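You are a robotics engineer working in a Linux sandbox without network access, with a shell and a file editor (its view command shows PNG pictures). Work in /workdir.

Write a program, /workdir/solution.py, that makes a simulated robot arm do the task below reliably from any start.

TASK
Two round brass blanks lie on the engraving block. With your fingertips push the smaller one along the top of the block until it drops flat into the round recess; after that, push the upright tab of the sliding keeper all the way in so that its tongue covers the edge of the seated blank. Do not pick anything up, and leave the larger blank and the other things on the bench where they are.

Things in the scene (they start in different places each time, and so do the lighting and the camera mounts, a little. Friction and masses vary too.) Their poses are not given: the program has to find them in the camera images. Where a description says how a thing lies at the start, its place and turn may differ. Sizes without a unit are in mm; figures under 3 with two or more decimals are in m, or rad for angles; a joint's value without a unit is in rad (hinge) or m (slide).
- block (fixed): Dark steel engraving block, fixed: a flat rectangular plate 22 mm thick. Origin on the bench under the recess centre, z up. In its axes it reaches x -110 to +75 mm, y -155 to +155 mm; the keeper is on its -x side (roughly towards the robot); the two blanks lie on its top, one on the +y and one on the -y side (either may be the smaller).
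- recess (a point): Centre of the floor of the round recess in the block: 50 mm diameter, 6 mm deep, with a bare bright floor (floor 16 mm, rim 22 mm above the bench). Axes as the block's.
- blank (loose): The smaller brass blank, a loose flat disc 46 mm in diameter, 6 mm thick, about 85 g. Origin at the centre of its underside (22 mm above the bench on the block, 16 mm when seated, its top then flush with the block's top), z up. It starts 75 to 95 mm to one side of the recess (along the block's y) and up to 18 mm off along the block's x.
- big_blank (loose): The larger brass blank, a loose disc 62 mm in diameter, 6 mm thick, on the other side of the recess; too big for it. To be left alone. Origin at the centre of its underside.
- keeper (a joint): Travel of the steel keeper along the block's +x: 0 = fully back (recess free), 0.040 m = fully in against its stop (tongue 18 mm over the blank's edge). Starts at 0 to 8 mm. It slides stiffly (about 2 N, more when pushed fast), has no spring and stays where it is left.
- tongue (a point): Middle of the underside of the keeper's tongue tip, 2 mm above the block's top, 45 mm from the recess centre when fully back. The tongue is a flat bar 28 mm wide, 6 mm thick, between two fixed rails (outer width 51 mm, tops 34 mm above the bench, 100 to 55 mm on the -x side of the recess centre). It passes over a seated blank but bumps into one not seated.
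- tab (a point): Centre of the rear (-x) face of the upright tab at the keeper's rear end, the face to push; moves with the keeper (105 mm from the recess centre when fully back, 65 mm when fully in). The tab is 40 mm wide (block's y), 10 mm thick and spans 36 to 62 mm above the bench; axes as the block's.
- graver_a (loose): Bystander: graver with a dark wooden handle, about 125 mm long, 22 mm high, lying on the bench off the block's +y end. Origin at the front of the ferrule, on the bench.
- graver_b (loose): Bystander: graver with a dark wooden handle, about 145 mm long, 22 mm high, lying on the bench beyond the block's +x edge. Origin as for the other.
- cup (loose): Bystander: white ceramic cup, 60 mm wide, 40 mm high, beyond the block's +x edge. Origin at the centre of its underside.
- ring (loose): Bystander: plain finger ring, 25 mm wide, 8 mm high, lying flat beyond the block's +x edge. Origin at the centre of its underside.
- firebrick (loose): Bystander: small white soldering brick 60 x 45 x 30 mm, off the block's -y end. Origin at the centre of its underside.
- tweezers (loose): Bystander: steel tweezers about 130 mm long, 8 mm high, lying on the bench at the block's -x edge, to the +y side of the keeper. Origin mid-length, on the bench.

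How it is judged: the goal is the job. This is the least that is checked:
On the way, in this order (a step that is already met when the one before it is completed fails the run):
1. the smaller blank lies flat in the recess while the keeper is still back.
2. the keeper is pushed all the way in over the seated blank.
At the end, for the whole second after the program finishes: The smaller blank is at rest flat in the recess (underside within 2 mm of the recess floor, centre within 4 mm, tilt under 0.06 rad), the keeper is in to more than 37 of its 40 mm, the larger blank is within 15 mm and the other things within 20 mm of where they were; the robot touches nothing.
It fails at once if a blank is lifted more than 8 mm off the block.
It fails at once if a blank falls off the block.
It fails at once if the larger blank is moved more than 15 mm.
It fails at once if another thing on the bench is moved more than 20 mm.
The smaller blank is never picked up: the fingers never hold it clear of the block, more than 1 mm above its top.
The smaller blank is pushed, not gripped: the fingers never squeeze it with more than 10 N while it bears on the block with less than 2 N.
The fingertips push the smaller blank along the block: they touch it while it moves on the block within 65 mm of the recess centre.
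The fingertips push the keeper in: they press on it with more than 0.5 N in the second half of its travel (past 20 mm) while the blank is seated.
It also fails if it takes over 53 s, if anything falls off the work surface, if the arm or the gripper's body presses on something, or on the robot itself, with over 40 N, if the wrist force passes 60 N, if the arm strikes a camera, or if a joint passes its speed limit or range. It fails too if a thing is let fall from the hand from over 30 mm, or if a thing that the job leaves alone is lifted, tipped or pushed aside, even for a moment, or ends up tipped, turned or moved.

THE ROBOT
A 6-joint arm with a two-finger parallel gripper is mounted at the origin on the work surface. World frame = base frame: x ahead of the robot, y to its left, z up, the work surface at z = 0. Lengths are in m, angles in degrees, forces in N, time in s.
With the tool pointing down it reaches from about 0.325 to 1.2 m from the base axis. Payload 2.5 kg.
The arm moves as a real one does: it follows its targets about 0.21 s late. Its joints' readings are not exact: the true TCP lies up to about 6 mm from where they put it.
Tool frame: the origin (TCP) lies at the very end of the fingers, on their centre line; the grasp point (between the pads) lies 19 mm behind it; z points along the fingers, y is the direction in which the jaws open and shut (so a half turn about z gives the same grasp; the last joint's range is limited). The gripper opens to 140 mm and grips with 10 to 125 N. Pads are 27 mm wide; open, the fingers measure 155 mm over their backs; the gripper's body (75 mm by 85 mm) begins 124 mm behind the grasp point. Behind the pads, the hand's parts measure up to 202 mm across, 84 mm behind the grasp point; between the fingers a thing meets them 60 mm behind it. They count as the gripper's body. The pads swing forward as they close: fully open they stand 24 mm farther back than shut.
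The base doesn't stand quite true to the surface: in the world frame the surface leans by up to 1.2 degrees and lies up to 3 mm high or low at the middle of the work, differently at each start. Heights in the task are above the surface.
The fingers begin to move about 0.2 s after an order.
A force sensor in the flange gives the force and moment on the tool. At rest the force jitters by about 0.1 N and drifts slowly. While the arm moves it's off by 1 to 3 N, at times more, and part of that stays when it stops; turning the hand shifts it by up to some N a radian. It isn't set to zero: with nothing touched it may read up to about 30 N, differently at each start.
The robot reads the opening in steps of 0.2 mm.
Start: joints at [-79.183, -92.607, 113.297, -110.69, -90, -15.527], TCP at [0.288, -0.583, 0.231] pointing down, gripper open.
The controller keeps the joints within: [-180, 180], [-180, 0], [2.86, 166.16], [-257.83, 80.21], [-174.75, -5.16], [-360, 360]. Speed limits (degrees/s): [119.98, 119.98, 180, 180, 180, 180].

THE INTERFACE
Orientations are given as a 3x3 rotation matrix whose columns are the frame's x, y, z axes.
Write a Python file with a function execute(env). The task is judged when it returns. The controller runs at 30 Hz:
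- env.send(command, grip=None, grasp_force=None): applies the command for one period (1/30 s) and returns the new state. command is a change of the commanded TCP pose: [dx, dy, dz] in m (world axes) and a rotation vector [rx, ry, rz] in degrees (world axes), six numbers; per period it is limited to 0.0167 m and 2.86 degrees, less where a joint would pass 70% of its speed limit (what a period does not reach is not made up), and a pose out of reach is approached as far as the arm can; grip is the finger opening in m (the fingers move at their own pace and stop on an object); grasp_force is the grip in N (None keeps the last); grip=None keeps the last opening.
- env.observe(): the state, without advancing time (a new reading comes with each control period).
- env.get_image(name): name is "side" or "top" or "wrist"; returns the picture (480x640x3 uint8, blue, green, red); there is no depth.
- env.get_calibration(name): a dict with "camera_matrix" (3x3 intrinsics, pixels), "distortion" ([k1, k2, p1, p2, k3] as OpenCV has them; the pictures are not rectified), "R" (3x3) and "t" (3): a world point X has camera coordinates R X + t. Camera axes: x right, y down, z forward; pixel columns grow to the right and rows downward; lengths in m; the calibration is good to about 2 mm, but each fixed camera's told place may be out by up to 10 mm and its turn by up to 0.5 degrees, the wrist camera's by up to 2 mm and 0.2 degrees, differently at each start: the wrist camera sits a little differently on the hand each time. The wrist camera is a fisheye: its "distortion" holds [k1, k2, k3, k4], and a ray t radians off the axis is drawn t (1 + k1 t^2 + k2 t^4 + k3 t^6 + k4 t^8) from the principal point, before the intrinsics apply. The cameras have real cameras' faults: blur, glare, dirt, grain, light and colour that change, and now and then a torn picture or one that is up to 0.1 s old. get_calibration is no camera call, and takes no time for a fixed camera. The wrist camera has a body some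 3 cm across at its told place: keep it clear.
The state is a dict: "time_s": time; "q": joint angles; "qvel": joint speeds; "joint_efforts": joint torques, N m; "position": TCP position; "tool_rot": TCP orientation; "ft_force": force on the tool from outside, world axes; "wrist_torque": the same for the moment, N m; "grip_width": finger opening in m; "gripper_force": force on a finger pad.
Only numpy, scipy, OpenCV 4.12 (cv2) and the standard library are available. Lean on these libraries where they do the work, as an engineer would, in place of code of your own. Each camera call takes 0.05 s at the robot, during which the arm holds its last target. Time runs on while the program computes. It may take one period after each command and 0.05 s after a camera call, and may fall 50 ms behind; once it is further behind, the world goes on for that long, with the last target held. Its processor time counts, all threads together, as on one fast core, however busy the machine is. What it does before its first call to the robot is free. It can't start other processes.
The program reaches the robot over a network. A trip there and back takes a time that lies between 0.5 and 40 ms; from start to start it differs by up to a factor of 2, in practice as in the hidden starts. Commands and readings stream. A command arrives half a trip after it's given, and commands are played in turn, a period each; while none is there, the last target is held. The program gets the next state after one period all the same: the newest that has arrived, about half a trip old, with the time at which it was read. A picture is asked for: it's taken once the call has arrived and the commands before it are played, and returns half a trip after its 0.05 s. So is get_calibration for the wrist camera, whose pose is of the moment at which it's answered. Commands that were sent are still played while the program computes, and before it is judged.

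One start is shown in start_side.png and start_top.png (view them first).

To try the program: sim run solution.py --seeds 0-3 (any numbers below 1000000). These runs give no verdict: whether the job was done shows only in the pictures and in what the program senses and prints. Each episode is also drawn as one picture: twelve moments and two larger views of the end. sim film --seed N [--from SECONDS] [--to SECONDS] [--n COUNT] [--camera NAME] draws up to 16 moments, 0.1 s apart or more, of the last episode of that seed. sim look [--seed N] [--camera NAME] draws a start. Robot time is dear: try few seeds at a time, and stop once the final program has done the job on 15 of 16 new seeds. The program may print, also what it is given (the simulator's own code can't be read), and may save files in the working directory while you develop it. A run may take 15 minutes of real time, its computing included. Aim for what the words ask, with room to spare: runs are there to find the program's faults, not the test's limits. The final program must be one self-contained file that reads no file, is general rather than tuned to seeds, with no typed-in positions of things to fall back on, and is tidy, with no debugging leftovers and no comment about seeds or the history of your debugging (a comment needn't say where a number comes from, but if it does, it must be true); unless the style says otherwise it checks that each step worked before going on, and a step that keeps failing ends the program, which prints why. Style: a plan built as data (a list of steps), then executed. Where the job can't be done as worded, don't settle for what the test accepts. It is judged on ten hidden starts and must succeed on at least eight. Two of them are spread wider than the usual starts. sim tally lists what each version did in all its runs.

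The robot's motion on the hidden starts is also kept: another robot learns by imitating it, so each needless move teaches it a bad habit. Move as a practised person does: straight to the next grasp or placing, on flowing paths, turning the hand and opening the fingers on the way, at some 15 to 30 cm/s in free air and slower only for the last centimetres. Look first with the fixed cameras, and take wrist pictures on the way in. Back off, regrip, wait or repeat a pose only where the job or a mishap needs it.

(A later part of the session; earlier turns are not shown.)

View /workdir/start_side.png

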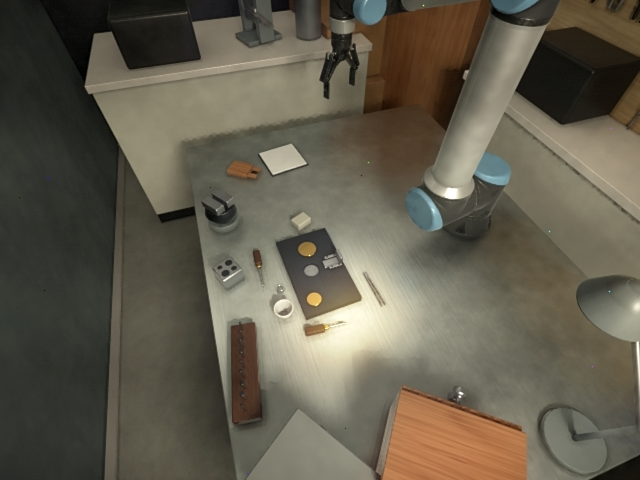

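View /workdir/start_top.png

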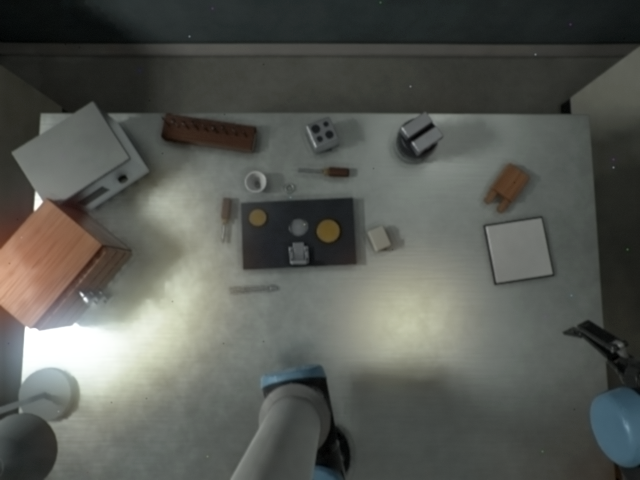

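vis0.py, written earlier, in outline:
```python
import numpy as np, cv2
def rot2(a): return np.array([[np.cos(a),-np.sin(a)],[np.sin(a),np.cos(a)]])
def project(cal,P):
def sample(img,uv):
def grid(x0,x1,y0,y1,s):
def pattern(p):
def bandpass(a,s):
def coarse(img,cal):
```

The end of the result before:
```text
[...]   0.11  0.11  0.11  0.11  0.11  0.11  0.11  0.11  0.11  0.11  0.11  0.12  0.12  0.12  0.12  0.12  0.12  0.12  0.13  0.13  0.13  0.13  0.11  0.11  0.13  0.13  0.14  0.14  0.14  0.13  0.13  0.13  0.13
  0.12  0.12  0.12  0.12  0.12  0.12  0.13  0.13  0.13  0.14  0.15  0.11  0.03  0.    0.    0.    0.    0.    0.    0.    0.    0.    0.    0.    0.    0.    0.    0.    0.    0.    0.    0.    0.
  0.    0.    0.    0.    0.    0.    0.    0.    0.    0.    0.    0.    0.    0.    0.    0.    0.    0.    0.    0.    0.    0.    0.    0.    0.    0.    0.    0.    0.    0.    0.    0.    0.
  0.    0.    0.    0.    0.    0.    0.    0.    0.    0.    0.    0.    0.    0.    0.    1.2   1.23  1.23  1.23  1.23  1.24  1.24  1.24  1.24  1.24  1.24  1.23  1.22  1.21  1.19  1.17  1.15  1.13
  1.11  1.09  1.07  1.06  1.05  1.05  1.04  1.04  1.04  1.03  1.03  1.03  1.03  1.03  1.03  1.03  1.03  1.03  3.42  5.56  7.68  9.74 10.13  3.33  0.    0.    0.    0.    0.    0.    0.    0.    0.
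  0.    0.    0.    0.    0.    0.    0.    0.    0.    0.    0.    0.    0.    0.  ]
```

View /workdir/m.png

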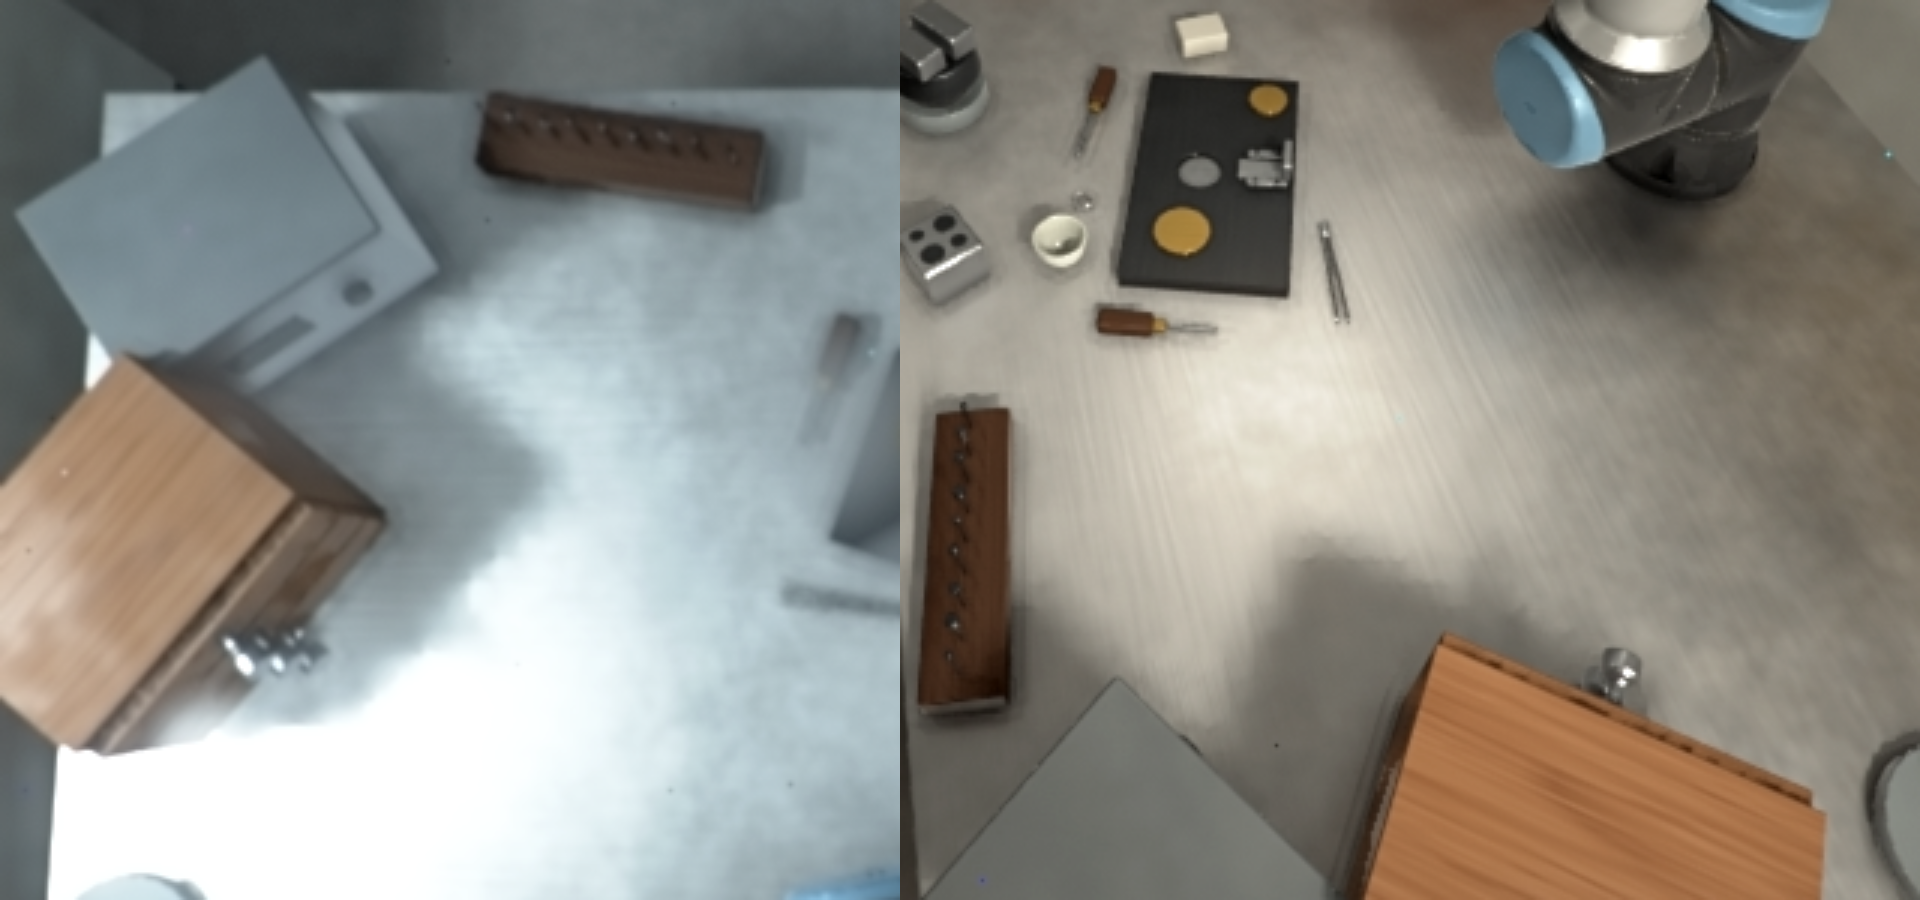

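```bash
cd /workdir; cat > work.py <<'E'
"""Push the smaller brass blank into the recess, then slide the keeper over it.

The part-open fingertips form a cradle that keeps the round blank centred while it is
pushed. The top camera gives the rough layout, the wrist camera the exact one, and a light
touch on the block the height. Lengths are in m and angles in rad. A hand pose is
(x, y, z, heading), with the fingers down and the heading that of the tool's x axis.
"""
from collections import Counter, deque
from dataclasses import dataclass
from typing import Callable, Optional

import cv2
import numpy as np
from scipy.optimize import least_squares
from scipy.spatial.transform import Rotation

# The work, in the block's frame: origin at the recess centre, level with the block's top.
BLOCK_LO, BLOCK_HI = np.array([-0.110, -0.155]), np.array([0.075, 0.155])
BLOCK_HEIGHT = 0.022
RECESS_RADIUS = 0.025
BLANK_RADIUS, BIG_RADIUS, BLANK_HEIGHT = 0.023, 0.031, 0.006
RAILS_BOX = np.array([(-0.105, -0.0255), (-0.055, 0.0255)])
TONGUE_BOX = np.array([(-0.055, -0.014), (-0.037, 0.014)])
TAB_BACK_X, TAB_IN_X, TAB_TOP = -0.105, -0.065, 0.040

# The hand. CRADLE_REACH is how far ahead of the TCP the centre of a cradled blank lies.
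PAD_WIDTH, PAD_THICKNESS = 0.027, 0.0075
CRADLE_OPENING, TAB_OPENING = 0.031, 0.010
CRADLE_REACH = PAD_WIDTH / 2 + np.sqrt(BLANK_RADIUS ** 2 - (CRADLE_OPENING / 2) ** 2)

RATE = 30                      # control periods per second
TURN_RATE = np.radians(80)     # fastest turn of the hand, per second
SHUTTER_TIME = 0.05            # s that a camera call takes at the robot
BUMP_FORCE = 15                # N; a jump of the wrist force that is surely a contact
LEAN_WEIGHT = 60               # pixels per rad; pull of the block's fit towards level
LANDING_GAP = 0.006            # between the pads and the blank when the hand comes down
PUSH_HEIGHT = 0.0025           # of the fingertips above the block, at the blank
TAB_PUSH_HEIGHT = 0.026        # the same at the tab
SEATED_WITHIN = 0.005          # the blank's play in the recess plus the camera's error
MAX_ATTEMPTS = 3


class StepFailed(Exception):
    """A step's check did not hold; the message says why."""


# -------------------------------------------------------------------------- geometry

def direction(angle):
    return np.stack([np.cos(angle), np.sin(angle)], axis=-1)


def wrap(angle):
    return (angle + np.pi) % (2 * np.pi) - np.pi


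def at_height(xy, z):
    xy = np.asarray(xy, float)
    return np.concatenate([xy, np.full(xy.shape[:-1] + (1,), z)], axis=-1)


def grid(lo, hi, step):
    axes = [np.arange(a, b + step / 2, step) for a, b in zip(lo, hi)]
    return np.stack(np.meshgrid(*axes, indexing="ij"), axis=-1)


def bezier(start, control, end, count):
    t = np.linspace(0, 1, count)[:, None]
    return (1 - t) ** 2 * start + 2 * t * (1 - t) * control + t ** 2 * end


def arc_lengths(points):
    return np.append(0, np.cumsum(np.linalg.norm(np.diff(points, axis=0), axis=1)))


def box_distance(xy, lo, hi):
    """Signed distance from a rectangle, negative inside it."""
    x, y = np.moveaxis(np.maximum(lo - xy, xy - hi), -1, 0)
    return np.hypot(np.maximum(x, 0), np.maximum(y, 0)) + np.minimum(np.maximum(x, y), 0)


def keeper_distance(xy):
    return np.minimum(box_distance(xy, *RAILS_BOX), box_distance(xy, *TONGUE_BOX))


@dataclass
class Frame:
    """A rigid placement, taking local points to those of its parent."""
    rot: np.ndarray
    origin: np.ndarray

    @classmethod
    def level(cls, origin, yaw):
        return cls(Rotation.from_euler("z", yaw).as_matrix(), np.asarray(origin, float))

    @property
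    def yaw(self):
        return np.arctan2(self.rot[1, 0], self.rot[0, 0])

    def to_parent(self, points):
        return np.asarray(points) @ self.rot.T + self.origin

    def to_local(self, points):
        return (np.asarray(points) - self.origin) @ self.rot

    def compose(self, child):
        return Frame(self.rot @ child.rot, self.to_parent(child.origin))

    def inverse(self):
        return Frame(self.rot.T, -self.origin @ self.rot)


def camera_frame(calibration):
    return Frame(np.asarray(calibration["R"]), np.asarray(calibration["t"])).inverse()


def tool_frame(state):
    return Frame(np.asarray(state["tool_rot"]), np.asarray(state["position"]))


# ---------------------------------------------------------------------------- vision

class View:
    """A picture together with the camera that took it."""

    def __init__(self, image, calibration, camera):
        self.camera = camera
        self.matrix = np.asarray(calibration["camera_matrix"], float)
        self.distortion = np.asarray(calibration["distortion"], float)
        self.fisheye = len(self.distortion) == 4
        self.blue, self.green, red = cv2.split(image.astype(np.float32))
        self.brass = (red + self.green) / 2 - self.blue

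    def project(self, points):
        local = self.camera.to_local(points).reshape(-1, 1, 3)
        project = cv2.fisheye.projectPoints if self.fisheye else cv2.projectPoints
        pixels, _ = project(local, np.zeros(3), np.zeros(3), self.matrix, self.distortion)
        return pixels.reshape(points.shape[:-1] + (2,))

    def aim_point(self, z):
        """Where the optical axis meets the level z."""
        origin, axis = self.camera.origin, self.camera.rot[:, 2]
        return origin + axis * (z - origin[2]) / axis[2]


def sample(channel, pixels):
    return cv2.remap(channel, pixels.astype(np.float32), None, cv2.INTER_LINEAR,
                     borderMode=cv2.BORDER_REPLICATE)


def band_pass(image):
    return cv2.GaussianBlur(image, (0, 0), 0.7) - cv2.GaussianBlur(image, (0, 0), 3)


def block_pattern(xy):
    """The block from above: 0 on the dark steel, 1 on the bench, recess and keeper."""
    bright = (box_distance(xy, BLOCK_LO, BLOCK_HI) > 0) | (keeper_distance(xy) < 0)
    return (bright | (np.linalg.norm(xy, axis=-1) < RECESS_RADIUS)).astype(np.float32)


def find_block(view, centre, span, yaws):
    """Rough, level frame of the block, by template search within span of centre."""
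    step, half = 0.004, 0.192
    area = grid(centre[:2] - span - half, centre[:2] + span + half, step)
    flat = sample(view.blue, view.project(at_height(area, centre[2])))
    flat = np.tanh(band_pass(np.log(flat + 10)) / 0.12)
    cells = grid((-half, -half), (half, half), step)
    matches = []
    for yaw in yaws:
        pattern = block_pattern(cells @ Frame.level(centre, yaw).rot[:2, :2])
        scores = cv2.matchTemplate(flat, band_pass(pattern), cv2.TM_CCOEFF_NORMED)
        _, score, _, (column, row) = cv2.minMaxLoc(scores)
        matches.append((score, yaw, *(area[row, column] + half)))
    score, yaw, x, y = max(matches)
    find_block.info = score  # DEV
    if score < 0.2:
        raise StepFailed("the block is not to be seen")
    return Frame.level((x, y, centre[2]), yaw)


def find_blanks(view, block):
    """Rough centres of the smaller and the larger blank, in the block's frame."""
    step, half = 0.002, 0.038
    area = grid(BLOCK_LO - 0.02, BLOCK_HI + 0.02, step)
    flat = sample(view.brass, view.project(block.to_parent(at_height(area, BLANK_HEIGHT))))
    distance = np.linalg.norm(grid((-half, -half), (half, half), step), axis=-1)
    found = []
    for radius in (BIG_RADIUS, BLANK_RADIUS):
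        disc = np.clip((radius - distance) / (2 * step) + 0.5, 0, 1).astype(np.float32)
        scores = cv2.matchTemplate(flat, disc, cv2.TM_CCOEFF_NORMED)
        centres = area[:scores.shape[0], :scores.shape[1]] + half
        for taken in found:
            scores[np.linalg.norm(centres - taken, axis=-1) < 2 * BLANK_RADIUS] = -1
        _, score, _, (column, row) = cv2.minMaxLoc(scores)
        if score < 0.55:
            raise StepFailed("a blank is not to be seen")
        found.append(centres[row, column])
    return found[1], found[0]


def find_edges(view, channel, points, outwards, reach):
    """Where channel rises most steeply outwards, within reach pixels of each outline point.

    Returns the edge pixels, the outline's normals in the picture and the steepness.
    """
    pixels = view.project(points)
    tangent = view.project(points + 0.001 * np.cross([0, 0, 1], outwards)) - pixels
    tangent /= np.linalg.norm(tangent, axis=1, keepdims=True)
    normal = tangent[:, ::-1] * (-1, 1)
    offsets = np.arange(-reach - 1, reach + 1.1, 0.5)
    lines = pixels[:, None] + offsets[:, None] * normal[:, None]
    profile = sum(sample(channel, lines + k * tangent[:, None]) for k in (-1, 0, 1)) / 3
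    slope = profile[:, 2:] - profile[:, :-2]
    rows, peak = np.arange(len(points)), slope[:, 1:-1].argmax(axis=1) + 1
    before, top, after = (slope[rows, peak + k] for k in (-1, 0, 1))
    fraction = np.clip((after - before) / np.maximum(2 * (2 * top - before - after), 1e-6), -1, 1)
    return pixels + (offsets[peak + 1] + 0.5 * fraction)[:, None] * normal, normal, top


def block_outline(eye):
    """Points and outward normals of the block's silhouette, seen from eye (block frame)."""
    corners = np.array([BLOCK_LO, (BLOCK_HI[0], BLOCK_LO[1]), BLOCK_HI, (BLOCK_LO[0], BLOCK_HI[1])])
    points, normals = [], []
    for start, end in zip(corners, np.roll(corners, -1, axis=0)):
        length = np.linalg.norm(end - start)
        along = (end - start) / length
        outward = along[::-1] * (1, -1)
        side_visible = (eye[:2] - start) @ outward > 0
        xy = start + np.arange(0.012, length - 0.01, 0.005)[:, None] * along
        xy = xy[keeper_distance(xy) > 0.02]
        points.append(at_height(xy, -BLOCK_HEIGHT if side_visible else 0.0))
        normals.append(np.tile([*outward, 0.0], (len(xy), 1)))
    return np.concatenate(points), np.concatenate(normals)


def in_plain_view(pixels):
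    """Inside the wrist picture and clear of the wedge that the hand fills."""
    column, row = pixels.T
    return (row > 3) & ((row < 240) | (abs(column - 340) > 45 + 1.2 * (row - 240)))


def fit_block(view, block):
    """Fit the block's place, turn and lean to its outline in a wrist picture."""
    brightness = (view.green + 4) ** 0.6
    for reach in (9, 4, 2.5):
        points, normals = block_outline(block.to_local(view.camera.origin))
        edges, across, steepness = find_edges(
            view, brightness, block.to_parent(points), normals @ block.rot.T, reach)
        usable = in_plain_view(edges) & (steepness > 0.4)
        if usable.sum() < 50:
            raise StepFailed("too little of the block's outline shows in the wrist picture")
        points, edges, across = points[usable], edges[usable], across[usable]

        def moved(change):
            return block.compose(Frame(Rotation.from_rotvec(change[:3]).as_matrix(), change[3:]))

        def errors(frame):
            return ((view.project(frame.to_parent(points)) - edges) * across).sum(axis=1)

        def misfit(change):
            # arcsinh mutes stray edges; the lean term steadies what one picture hardly shows.
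            frame, scale = moved(change), reach / 8
            return np.append(scale * np.arcsinh(errors(frame) / scale), LEAN_WEIGHT * frame.rot[:2, 2])

        block = moved(least_squares(misfit, np.zeros(6), x_scale=[0.01] * 3 + [0.001] * 3,
                                    ftol=1e-3, max_nfev=12).x)
    fit_block.info = (int(np.sum(abs(errors(block)) < 0.8)), len(points), round(float(np.median(abs(errors(block)))), 2))  # DEV
    if np.sum(abs(errors(block)) < 0.8) < 50 or block.rot[2, 2] < np.cos(np.radians(3)):
        raise StepFailed("the block's outline is unclear in the wrist picture")
    return block


def fit_blank(view, block, centre, height):
    """Fit the centre of the smaller blank, whose top is at height in the block's frame."""
    spokes = direction(np.linspace(0, 2 * np.pi, 48, endpoint=False))

    def rim(circle):
        return block.to_parent(at_height(circle[:2] + circle[2] * spokes, height))

    circle = np.array([*centre, BLANK_RADIUS])
    for reach in (8, 3):
        edges, across, _ = find_edges(
            view, -view.brass, rim(circle), at_height(spokes, 0) @ block.rot.T, reach)
        fit = least_squares(lambda c: ((view.project(rim(c)) - edges) * across).sum(axis=1),
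                            circle, loss="cauchy", f_scale=reach / 6, x_scale=0.001, ftol=1e-3)
        circle = fit.x
    fit_blank.info = np.round([np.mean(abs(fit.fun) < 1), np.median(abs(fit.fun)), circle[2] * 1e3], 2).tolist()  # DEV
    if np.mean(abs(fit.fun) < 1) < 0.6 or abs(circle[2] - BLANK_RADIUS) > 0.0025:
        raise StepFailed("the blank's rim is unclear in the wrist picture")
    return circle[:2]


# ----------------------------------------------------------------- the blank's route

class Route:
    """An arc for the blank's centre from start to the recess, in the block's frame."""

    def __init__(self, start, bend):
        control = start / 2 + bend * start[::-1] * (-1, 1)
        self.bend = bend
        self.points = bezier(start, control, np.zeros(2), 25)
        self.travel = arc_lengths(self.points)
        self.length = self.travel[-1]
        dx, dy = np.gradient(self.points, axis=0, edge_order=2).T
        self.headings = np.unwrap(np.arctan2(dy, dx))

    def hand(self, travel):
        """Place and heading of the hand at this travel of the blank; negative is short of it."""
        heading = np.interp(travel, self.travel, self.headings)
        centre = np.array([np.interp(travel, self.travel, axis) for axis in self.points.T])
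        return centre + (min(travel, 0) - CRADLE_REACH) * direction(heading), heading

    def clearances(self, big):
        """Room that the blank and the pads leave to the keeper and the larger blank."""
        def room(xy):
            return np.minimum(keeper_distance(xy), np.linalg.norm(xy - big, axis=-1) - BIG_RADIUS)

        ahead, left = direction(self.headings), direction(self.headings + np.pi / 2)
        side = CRADLE_OPENING / 2 + PAD_THICKNESS
        pads = [self.points + (a - CRADLE_REACH) * ahead + b * left
                for a in (PAD_WIDTH / 2, 0, -PAD_WIDTH / 2 - LANDING_GAP) for b in (-side, side)]
        return np.minimum(room(self.points) - BLANK_RADIUS, room(np.array(pads)).min(axis=0))


def plan_route(blank, big):
    """The straightest route that keeps a good margin to the keeper and the larger blank."""
    def cost(route):
        return abs(route.bend) + 1000 * np.maximum(0.008 - route.clearances(big), 0).mean()

    route = min((Route(blank, bend) for bend in np.linspace(-0.7, 0.7, 29)), key=cost)
    if route.clearances(big).min() < -0.002:
        raise StepFailed("there is no room to push the blank to the recess")
    return route


# ---------------------------------------------------------------------------- motion

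class Arm:
    """Streams hand poses, averaged over the last few periods so that corners are rounded."""
    SMOOTHING = 8

    def __init__(self, env):
        self.env = env
        self.state = env.observe()
        self.sent = np.append(self.tool.origin, self.tool.yaw)
        self.recent = deque([self.sent] * self.SMOOTHING, self.SMOOTHING)
        self.forces = deque([self.state["ft_force"]], 10)
        self.opening = None
        self.wrist_lens = env.get_calibration("wrist")
        self.mount = self.tool.inverse().compose(camera_frame(self.wrist_lens))

    @property
    def goal(self):
        return self.recent[-1]

    @property
    def tool(self):
        return tool_frame(self.state)

    def feels(self, pad_force):
        """Whether the pads bear more than pad_force, or the wrist force has jumped."""
        jump = np.linalg.norm(self.state["ft_force"] - np.median(self.forces, axis=0))
        return self.state["gripper_force"] > pad_force or jump > BUMP_FORCE

    def tick(self, pose):
        self.recent.append(np.append(pose[:3], self.goal[3] + wrap(pose[3] - self.goal[3])))
        target = np.mean(self.recent, axis=0)
        *shift, turn = target - self.sent
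        self.state = self.env.send([*shift, 0, 0, np.degrees(turn)], grip=self.opening)
        self.sent = target
        self.forces.append(self.state["ft_force"])

    def follow(self, poses, speeds, stop_force=None):
        """Run through poses without stopping at the last. True if a contact cut it short."""
        path = np.vstack([self.goal, poses])
        path[:, 3] = np.unwrap(path[:, 3])
        legs = np.diff(path, axis=0)
        durations = np.maximum(np.linalg.norm(legs[:, :3], axis=1) / speeds, abs(legs[:, 3]) / TURN_RATE)
        times = np.append(0, np.cumsum(durations))
        for t in np.linspace(0, times[-1], int(np.ceil(times[-1] * RATE)) + 1)[1:]:
            self.tick(np.array([np.interp(t, times, axis) for axis in path.T]))
            if stop_force and self.feels(stop_force):
                return True
        return False

    def sweep(self, points, heading, speed, final_speed):
        """Fly along points, turning to heading on the way and slowing towards the end."""
        travel = arc_lengths(points)
        turn = wrap(heading - self.goal[3])
        headings = self.goal[3] + np.interp(travel, (0, 0.9 * travel[-1]), (0, turn))
        speeds = np.interp(travel[-1] - travel, (0, speed / 4), (final_speed, speed))
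        if self.follow(np.column_stack([points, headings]), speeds, stop_force=2):
            self.recoil((0, 0, 0.005))
            raise StepFailed("the hand bumped into something")

    def arrive(self, tolerance, stop_force=None):
        """Let the lagging arm come within tolerance of its goal. True if a contact cut it short."""
        for _ in range(RATE):
            if np.linalg.norm(self.tool.origin - self.goal[:3]) < tolerance:
                break
            self.tick(self.goal)
            if stop_force and self.feels(stop_force):
                return True
        return False

    def recoil(self, offset):
        """Drop the motion under way and aim at offset from where the hand now is."""
        pose = np.append(self.tool.origin + offset, self.sent[3])
        self.recent.extend([pose] * self.SMOOTHING)
        self.tick(pose)

    def wrist_view(self):
        """A wrist picture, with the camera placed where it was when the shutter opened."""
        before = self.env.observe()
        image = self.env.get_image("wrist")
        self.state = self.env.observe()
        share = 1 - SHUTTER_TIME / max(self.state["time_s"] - before["time_s"], SHUTTER_TIME)
        first, last = tool_frame(before), self.tool
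        turn = Rotation.from_matrix(last.rot @ first.rot.T) ** share
        tool = Frame(turn.as_matrix() @ first.rot, first.origin + share * (last.origin - first.origin))
        return View(image, self.wrist_lens, tool.compose(self.mount))


# --------------------------------------------------------------------------- the job

class Job:
    """What is known of the scene, and the actions of which the plan is made."""

    def __init__(self, env):
        self.env = env
        self.arm = Arm(env)
        self.block = None          # the block's frame in the world
        self.blank = None          # centre of the smaller blank in that frame
        self.route = None
        self.touch_height = 0.0    # height in that frame of a TCP that rests on the block

    def pose(self, xy, heading, height):
        """The world pose for a place, heading and fingertip height in the block's frame."""
        point = self.block.to_parent(at_height(xy, self.touch_height + height))
        return np.append(point, self.block.yaw + heading)

    def landing(self, height):
        return self.pose(*self.route.hand(-LANDING_GAP), height)

    def tab_pose(self, x, height):
        """The pose with the pads' leading edges at x on the keeper's centre line."""
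        reverse = abs(wrap(self.block.yaw - self.arm.goal[3])) > 0.75 * np.pi
        return self.pose((x - PAD_WIDTH / 2, 0), np.pi if reverse else 0, height)

    def cradle(self, tool):
        """Centre of a blank cradled by a hand at tool, in the block's frame."""
        return self.block.to_local(tool.to_parent((CRADLE_REACH, 0, 0)))[:2]

    # Measurements on a wrist picture.

    def look(self, measure):
        """Apply measure to a wrist picture; a spoilt picture is taken again."""
        for _ in range(MAX_ATTEMPTS - 1):
            try:
                return measure(self.arm.wrist_view())
            except StepFailed as failure:  # DEVX
                print("DEV spoilt", failure)  # DEV
                self.arm.tick(self.arm.goal)
        return measure(self.arm.wrist_view())

    def locate_work(self, view):
        block = fit_block(view, find_block(view, self.block.origin, 0.036, [self.block.yaw]))
        self.block, self.blank = block, fit_blank(view, block, self.blank, BLANK_HEIGHT)
        self.route = Route(self.blank, self.route.bend)
        print("DEV %.2f" % self.arm.state["time_s"], (block.origin * 1e3).round(1).tolist(), np.degrees([block.yaw, *block.rot[:2, 2]]).round(2).tolist(), (self.blank * 1e3).round(1), round(find_block.info, 2), fit_block.info, fit_blank.info)  # DEV

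    def search_blanks(self, view):
        self.block = fit_block(view, find_block(view, self.block.origin, 0.036, [self.block.yaw]))
        blank, big = find_blanks(view, self.block)
        self.blank = fit_blank(view, self.block, blank, BLANK_HEIGHT)
        return big

    def measure_cradle_error(self, view):
        expected = self.cradle(view.camera.compose(self.arm.mount.inverse()))
        return fit_blank(view, self.block, expected, BLANK_HEIGHT) - expected

    def locate_seated_blank(self, view):
        self.blank = fit_blank(view, fit_block(view, self.block), np.zeros(2), 0.0)

    # Actions. Each raises StepFailed if it did not work.

    def survey(self, span, max_yaw):
        """Find the block and the blanks with the top camera and plan the blank's route."""
        calibration = self.env.get_calibration("top")
        view = View(self.env.get_image("top"), calibration, camera_frame(calibration))
        yaws = np.arange(-max_yaw, max_yaw, np.radians(3))
        self.block = find_block(view, view.aim_point(BLOCK_HEIGHT), np.array(span), yaws)
        self.blank, big = find_blanks(view, self.block)
        self.route = plan_route(self.blank, big)
        print("DEV survey", self.block.origin.round(3), round(np.degrees(self.block.yaw)), self.blank, big, round(self.route.bend, 2))  # DEV

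    def fly_in(self, height, speed):
        """Sweep to above the landing place, turning the hand and forming the cradle."""
        self.arm.opening = CRADLE_OPENING
        start, end = self.arm.goal, self.landing(height)
        control = np.append(end[:2], (start[2] + end[2]) / 2)
        self.arm.sweep(bezier(start[:3], control, end[:3], 60), end[3], speed, final_speed=0.07)

    def descend(self, stages):
        """Come down behind the blank in (height, speed) stages, with a picture before each."""
        level = -np.inf
        for height, speed in stages:
            self.look(self.locate_work)
            # A late picture makes the block seem lower: trust the higher of the last two.
            previous, level = level, self.landing(0)[2]
            if self.arm.follow([self.landing(height + max(previous - level, 0))], speed, stop_force=0.3):
                self.arm.recoil((0, 0, 0.005))
                raise StepFailed("the fingertips met something above the block")

    def touch_down(self, speed, pad_force):
        """Feel for the block's top, and lift the fingertips just clear of it."""
        if not self.arm.follow([self.landing(-0.009)], speed, stop_force=pad_force):
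            raise StepFailed("the fingertips did not meet the block")
        touch = self.arm.tool.origin
        # The doubled first lift makes the lagging arm let up sooner.
        self.arm.recoil((0, 0, 2 * PUSH_HEIGHT))
        self.arm.recoil((0, 0, PUSH_HEIGHT))
        self.look(self.locate_work)
        height = self.block.to_local(touch)[2]
        print("DEV touch", touch.round(4), round(height * 1e3, 2))  # DEV
        if height > 0.75 * BLANK_HEIGHT:
            raise StepFailed("the fingertips came down on something other than the block")
        self.touch_height = height

    def trim_aim(self):
        """Allow for the wrist camera's misplacement, which the cradled blank reveals."""
        error = self.look(self.measure_cradle_error)
        print("DEV trim", (self.arm.tool.rot.T @ self.block.rot @ np.append(error, 0) * 1e3).round(2), fit_blank.info)  # DEV
        if np.linalg.norm(error) > 0.006:
            raise StepFailed("the blank is not in the cradle")
        shift = self.block.rot @ at_height(error, 0)
        self.block.origin -= shift
        self.arm.mount.origin -= shift @ self.arm.tool.rot

    def push_blank(self, speed, final_speed, jam_force):
        """Push the blank along its route to the recess, trimming the aim on the way."""
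        arm, route = self.arm, self.route
        # The trim needs the blank settled in the cradle but not yet tipping over the rim.
        trim_distance = min(0.054, route.length - 0.009)
        trim_due = trim_distance > 0.015
        travel, jammed = -LANDING_GAP, False
        while travel < route.length and not jammed:
            travel += np.interp(route.length - travel, (0.006, 0.03), (final_speed, speed)) / RATE
            arm.tick(self.pose(*route.hand(travel), PUSH_HEIGHT))
            jammed = arm.feels(jam_force)
            if trim_due and not jammed and np.linalg.norm(self.cradle(arm.tool)) < trim_distance:
                self.trim_aim()
                trim_due = False
        if jammed or arm.arrive(0.0015, stop_force=jam_force):
            arm.recoil(at_height(-0.003 * direction(arm.sent[3]), 0.001))
            raise StepFailed("the push met resistance")

    def confirm_seated(self):
        """Check that the blank lies within the recess."""
        self.look(self.locate_seated_blank)
        print("DEV seated %.2f" % self.arm.state["time_s"], "along/across", (np.array([direction(self.route.headings[-1]), direction(self.route.headings[-1] + np.pi / 2)]) @ self.blank * 1e3).round(2), fit_block.info, fit_blank.info)  # DEV
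        if np.linalg.norm(self.blank) > SEATED_WITHIN:
            raise StepFailed("the blank has not dropped into the recess")

    def go_behind_tab(self, gap, speed):
        """Arch over the keeper to behind its tab, turning the hand and closing the fingers."""
        self.arm.follow([self.arm.goal + (0, 0, 0.012, 0)], 0.1)
        self.arm.opening = TAB_OPENING
        start, end = self.arm.goal, self.tab_pose(TAB_BACK_X - gap, TAB_PUSH_HEIGHT)
        top = self.tab_pose(TAB_BACK_X, TAB_TOP + 0.025)[2]
        apex = at_height((start[:2] + end[:2]) / 2, top)
        points = np.vstack([bezier(start[:3], at_height(start[:2], top), apex, 12),
                            bezier(apex, at_height(end[:2], top), end[:3], 12)[1:]])
        self.arm.sweep(points, end[3], speed, final_speed=0.08)

    def push_keeper(self, speed, final_speed, pad_force):
        """Push the tab until the keeper stops, and check that this is at its end stop."""
        poses = [self.tab_pose(TAB_IN_X + dx, TAB_PUSH_HEIGHT) for dx in (-0.004, 0.008)]
        stopped = self.arm.follow(poses, np.array([speed, final_speed]), stop_force=pad_force)
        short = TAB_IN_X - PAD_WIDTH / 2 - self.block.to_local(self.arm.tool.origin)[0]
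        print("DEV keeper %.2f" % self.arm.state["time_s"], stopped, round(short * 1e3, 2))  # DEV
        self.arm.recoil(-0.003 * self.block.rot[:, 0])
        if not stopped:
            raise StepFailed("the keeper's stop was not felt")
        if short > 0.005:
            raise StepFailed(f"the keeper stuck {1000 * short:.0f} mm short of its stop")

    def withdraw(self, back, up, speed):
        """Take the hand back and up, clear of the work."""
        start, away = self.arm.goal, -back * direction(self.block.yaw)
        self.arm.follow([start + (*away * 0.7, 0.2 * up, 0), start + (*away, up, 0)], speed)
        self.arm.arrive(0.002)

    # Recoveries. Each returns the name of the step with which to go on.

    def rise(self):
        """Lift the fingertips straight up to above everything on the block."""
        pose = self.arm.goal.copy()
        pose[2] = max(pose[2], self.block.origin[2] + TAB_TOP + 0.025)
        self.arm.follow([pose], 0.15)

    def start_push_again(self):
        """Go back to where the whole route can be seen, and plan anew from what is there."""
        self.rise()
        self.arm.follow([np.append(self.landing(0)[:2], self.arm.goal[2:])], 0.2)
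        self.arm.arrive(0.003)
        big = self.look(self.search_blanks)
        if np.linalg.norm(self.blank) < SEATED_WITHIN:
            return "go behind the tab"
        self.route = plan_route(self.blank, big)
        return "fly in"

    def start_keeper_again(self):
        self.rise()
        return "go behind the tab"


@dataclass
class Step:
    name: str
    action: Callable
    settings: dict
    recovery: Optional[Callable] = None    # None: the step is simply tried again


def build_plan():
    """The job as a list of steps. Speeds are in m/s and forces in N."""
    return [
        Step("survey", Job.survey, dict(span=(0.24, 0.36), max_yaw=np.radians(60))),
        Step("fly in", Job.fly_in, dict(height=0.045, speed=0.28), Job.start_push_again),
        Step("descend behind the blank", Job.descend,
             dict(stages=[(0.024, 0.07), (0.012, 0.04), (0.006, 0.025)]), Job.start_push_again),
        Step("touch down", Job.touch_down, dict(speed=0.006, pad_force=0.3), Job.start_push_again),
        Step("push the blank", Job.push_blank,
             dict(speed=0.07, final_speed=0.025, jam_force=1.5), Job.start_push_again),
        Step("confirm it is seated", Job.confirm_seated, {}, Job.start_push_again),
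        Step("go behind the tab", Job.go_behind_tab, dict(gap=0.018, speed=0.18), Job.start_keeper_again),
        Step("push the keeper", Job.push_keeper,
             dict(speed=0.06, final_speed=0.008, pad_force=3.0), Job.start_keeper_again),
        Step("withdraw", Job.withdraw, dict(back=0.012, up=0.04, speed=0.15)),
    ]


def run_plan(job, plan):
    """Run the steps in turn. Raises StepFailed if one keeps failing or cannot be recovered."""
    names = [step.name for step in plan]
    failures = Counter()
    index = 0
    while index < len(plan):
        step = plan[index]
        try:
            step.action(job, **step.settings)
            index += 1
        except StepFailed as failure:
            print(f"Step '{step.name}' failed: {failure}.")
            failures[step.name] += 1
            if failures[step.name] == MAX_ATTEMPTS:
                raise StepFailed(f"'{step.name}' failed {MAX_ATTEMPTS} times") from failure
            if step.recovery:
                index = names.index(step.recovery(job))


def execute(env):
    job = Job(env)
    try:
        run_plan(job, build_plan())
        print("Done: the blank is seated and the keeper is in against its stop.")
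    except StepFailed as failure:
        print(f"Giving up: {failure}.")
        if job.block is not None:
            job.rise()
            job.arm.arrive(0.002)
E
cat > t4.py <<'E'
import pickle,glob,time,numpy as np,cv2,work as W
from work import *
np.set_printoptions(precision=2,suppress=True,linewidth=200)
def views(D):
    mount=tool_frame(D['s0']).inverse().compose(camera_frame(D['wcal']))
    out=[]
    for n,im,a,b in D['pics']:
        if n!='wrist': continue
        sh=1-0.05/(b['time_s']-a['time_s']); t=Frame(b['tool_rot'],a['position']+sh*(b['position']-a['position']))
        out.append(View(im,D['wcal'],t.compose(mount)))
    return out
if __name__=='__main__':
  for w in (0.1,40,70,110,170):
    W.LEAN_WEIGHT=w; print('w',w)
    for f in sorted(glob.glob('data/r_*')):
        D=pickle.load(open(f,'rb'))
        if not D['touch']: continue
        T=np.array(D['touch']); pl=-np.degrees(np.linalg.solve(np.c_[T[:,:2],np.ones(3)],T[:,2])[:2])
        V=views(D); b0=Frame(*D['block']); o=[]
        for v in (V[3],V[5]):
            t=time.process_time(); b=fit_block(v,find_block(v,b0.origin,0.036,[b0.yaw])); t=time.process_time()-t
            o+= [np.degrees(b.rot[:2,2])-pl,b0.to_local(b.origin)*1e3,round(t,3)]
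        print(pl,*o)
  cal=pickle.load(open('data/p0.pkl','rb'))['top'][1]
  from vis0 import coarse
  R=[]
  for k in range(180):
    im=cv2.imread(f'looks/top_{k}.png'); v=View(im,cal,camera_frame(cal))
    b=find_block(v,v.aim_point(0.022),np.array((0.24,0.36)),np.arange(-np.radians(60),np.radians(60),np.radians(3))); s,g=find_blanks(v,b); r=plan_route(s,g)
    R.append([k,find_block.info,np.linalg.norm(coarse(im,cal)[1]-b.origin[:2])*1e3,r.bend,r.clearances(g).min()*1e3,*s*1e3])
  R=np.array(R); print(R.min(0),R.max(0)); print(R[abs(R[:,3])>0.01])
E
OMP_NUM_THREADS=1 python t4.py
```

```text
w 0.1
[-1.28 -0.34] [ 0.22 -0.16] [-0.99 -0.77  0.05] 0.013 [-0.07  0.28] [-2.05 -0.89  0.73] 0.01
[0.84 0.02] [0.32 0.01] [-2.31 -0.6  -0.18] 0.011 [-0.29 -0.4 ] [-3.35 -1.61  0.63] 0.01
[-0.34 -0.81] [-1.6   0.51] [-0.29 -0.2   0.16] 0.011 [-0.23  0.02] [-0.24 -0.68  0.92] 0.009
[-0.13 -0.63] [ 1.97 -0.08] [ 0.74  0.03 -0.16] 0.011 [-0.98  1.6 ] [-2.95 -2.71  3.04] 0.009
w 40
[-1.28 -0.34] [ 0.44 -0.14] [-0.84 -0.77  0.04] 0.01 [0.29 0.12] [-1.68 -0.92  0.25] 0.009
[0.84 0.02] [ 0.05 -0.04] [-2.5  -0.54 -0.11] 0.011 [-0.61 -0.24] [-3.67 -1.55  1.19] 0.01
[-0.34 -0.81] [-0.88  0.33] [0.21 0.27 0.02] 0.011 [-0.17  0.19] [-0.32 -0.59  1.18] 0.009
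[-0.13 -0.63] [1.52 0.  ] [ 0.49 -0.05 -0.33] 0.012 [-0.65  1.1 ] [-2.39 -2.81  2.15] 0.01
w 70
[-1.28 -0.34] [ 0.74 -0.11] [-0.64 -0.81 -0.02] 0.011 [0.66 0.04] [-1.33 -0.93 -0.11] 0.009
[0.84 0.02] [-0.21 -0.08] [-2.7  -0.46 -0.02] 0.011 [-0.78 -0.16] [-3.79 -1.38  1.41] 0.01
[-0.34 -0.81] [-0.3   0.24] [ 0.6   0.76 -0.06] 0.011 [-0.11  0.4 ] [-0.41 -0.44  1.5 ] 0.009
[-0.13 -0.63] [ 0.82 -0.02] [-0.01 -0.22 -0.34] 0.013 [-0.36  0.8 ] [-2.   -2.83  1.65] 0.009
w 110
[-1.28 -0.34] [ 0.99 -0.06] [-0.48 -0.85 -0.06] 0.011 [0.93 0.15] [-1.15 -0.83 -0.14] 0.009
[0.84 0.02] [-0.47 -0.12] [-2.9  -0.44  0.08] 0.011 [-0.82 -0.08] [-3.83 -1.31  1.51] 0.01
[-0.34 -0.81] [-0.02  0.28] [ 0.78  1.21 -0.08] 0.011 [0.05 0.55] [-0.42 -0.34  1.75] 0.009
[-0.13 -0.63] [0.45 0.05] [-0.29 -0.19 -0.32] 0.012 [-0.14  0.68] [-1.79 -2.81  1.44] 0.01
w 170
[-1.28 -0.34] [1.15 0.02] [-0.37 -0.8  -0.05] 0.011 [1.11 0.25] [-1.04 -0.75 -0.13] 0.009
[0.84 0.02] [-0.66 -0.09] [-3.05 -0.23  0.17] 0.011 [-0.83 -0.05] [-3.84 -1.28  1.56] 0.01
[-0.34 -0.81] [0.14 0.42] [ 0.85  1.79 -0.12] 0.011 [0.18 0.68] [-0.4  -0.23  1.94] 0.009
[-0.13 -0.63] [0.31 0.23] [-0.37 -0.06 -0.41] 0.012 [0.   0.65] [-1.71 -2.77  1.4 ] 0.01
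[   0.      0.46    2.36   -0.3     7.49  -76.   -117.  ] [179.     0.72   3.3    0.3   14.    42.   119.  ]
[[   0.      0.56    3.3     0.15    7.49  -74.   -115.  ]
 [   6.      0.64    2.86   -0.15    8.05  -58.     97.  ]
 [   8.      0.68    2.36   -0.3     8.91  -70.     81.  ]
 [  15.      0.61    2.87   -0.15    8.14  -56.     95.  ]
 [  18.      0.58    2.86   -0.1     8.71  -50.    107.  ]
 [  26.      0.62    3.3    -0.1     8.5   -46.     97.  ]
 [  32.      0.66    3.3    -0.15    8.05  -58.     97.  ]
 [  33.      0.61    2.86    0.05    8.99  -24.    -69.  ]
 [  34.      0.59    2.86   -0.2     8.33  -70.    101.  ]
 [  36.      0.64    2.36    0.15    9.1   -56.   -103.  ]
 [  40.      0.62    3.3    -0.15    8.53  -70.    119.  ]
 [  41.      0.67    2.86   -0.05    8.99  -24.     69.  ]
 [  44.      0.66    3.3     0.25    9.04  -74.    -97.  ]
 [  48.      0.66    2.36   -0.2     8.8   -50.     79.  ]
 [  49.      0.62    3.3     0.05    9.22  -30.    -87.  ]
 [  51.      0.58    2.36   -0.2     7.95  -52.     77.  ]
 [  52.      0.61    2.36    0.1     7.61  -42.    -83.  ]
 [  64.      0.51    2.86   -0.1     9.09  -40.     91.  ]
 [  71.      0.65    3.3    -0.15    7.88  -70.    113.  ]
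 [  72.      0.49    2.86    0.15    7.86  -46.    -79.  ]
 [  76.      0.49    2.87   -0.05    8.95  -28.     79.  ]
 [  81.      0.57    2.36    0.15    8.53  -42.    -77.  ]
 [  82.      0.57    3.3    -0.15    9.21  -58.    107.  ]
 [  86.      0.65    2.86    0.15    8.08  -48.    -83.  ]
 [  94.      0.6     2.86   -0.1     7.64  -58.    111.  ]
 [  95.      0.58    3.3    -0.05    7.85  -40.     97.  ]
 [  96.      0.64    2.86    0.25    8.12  -60.    -77.  ]
 [ 103.      0.57    3.3    -0.2     9.28  -66.    103.  ]
 [ 104.      0.62    2.87   -0.05    9.03  -40.    111.  ]
 [ 111.      0.64    2.36   -0.1     8.94  -52.    113.  ]
 [ 117.      0.66    2.86    0.2     8.95  -68.   -103.  ]
 [ 119.      0.62    2.36   -0.2     9.05  -52.     83.  ]
 [ 124.      0.57    3.3    -0.2     9.3   -72.    111.  ]
 [ 130.      0.58    2.87   -0.05    8.43  -40.    103.  ]
 [ 136.      0.67    2.86    0.15    9.09  -60.   -109.  ]
 [ 138.      0.67    2.36    0.05    8.55  -36.    -95.  ]
 [ 140.      0.68    2.86   -0.05    8.55  -36.     95.  ]
 [ 148.      0.58    2.86    0.1     7.64  -50.    -97.  ]
 [ 153.      0.57    2.87    0.1     8.07  -48.    -97.  ]
 [ 158.      0.52    2.86    0.15    7.9   -64.   -105.  ]
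 [ 160.      0.62    3.3    -0.05    7.84  -42.    101.  ]
 [ 162.      0.57    3.3    -0.05    9.17  -28.     81.  ]
 [ 164.      0.63    2.87    0.05    7.65  -32.    -77.  ]
 [ 165.      0.72    2.36    0.15    7.56  -62.    -99.  ]
 [ 168.      0.64    3.3     0.3     8.64  -76.    -85.  ]
 [ 174.      0.66    2.86   -0.1     8.19  -42.     87.  ]]
```

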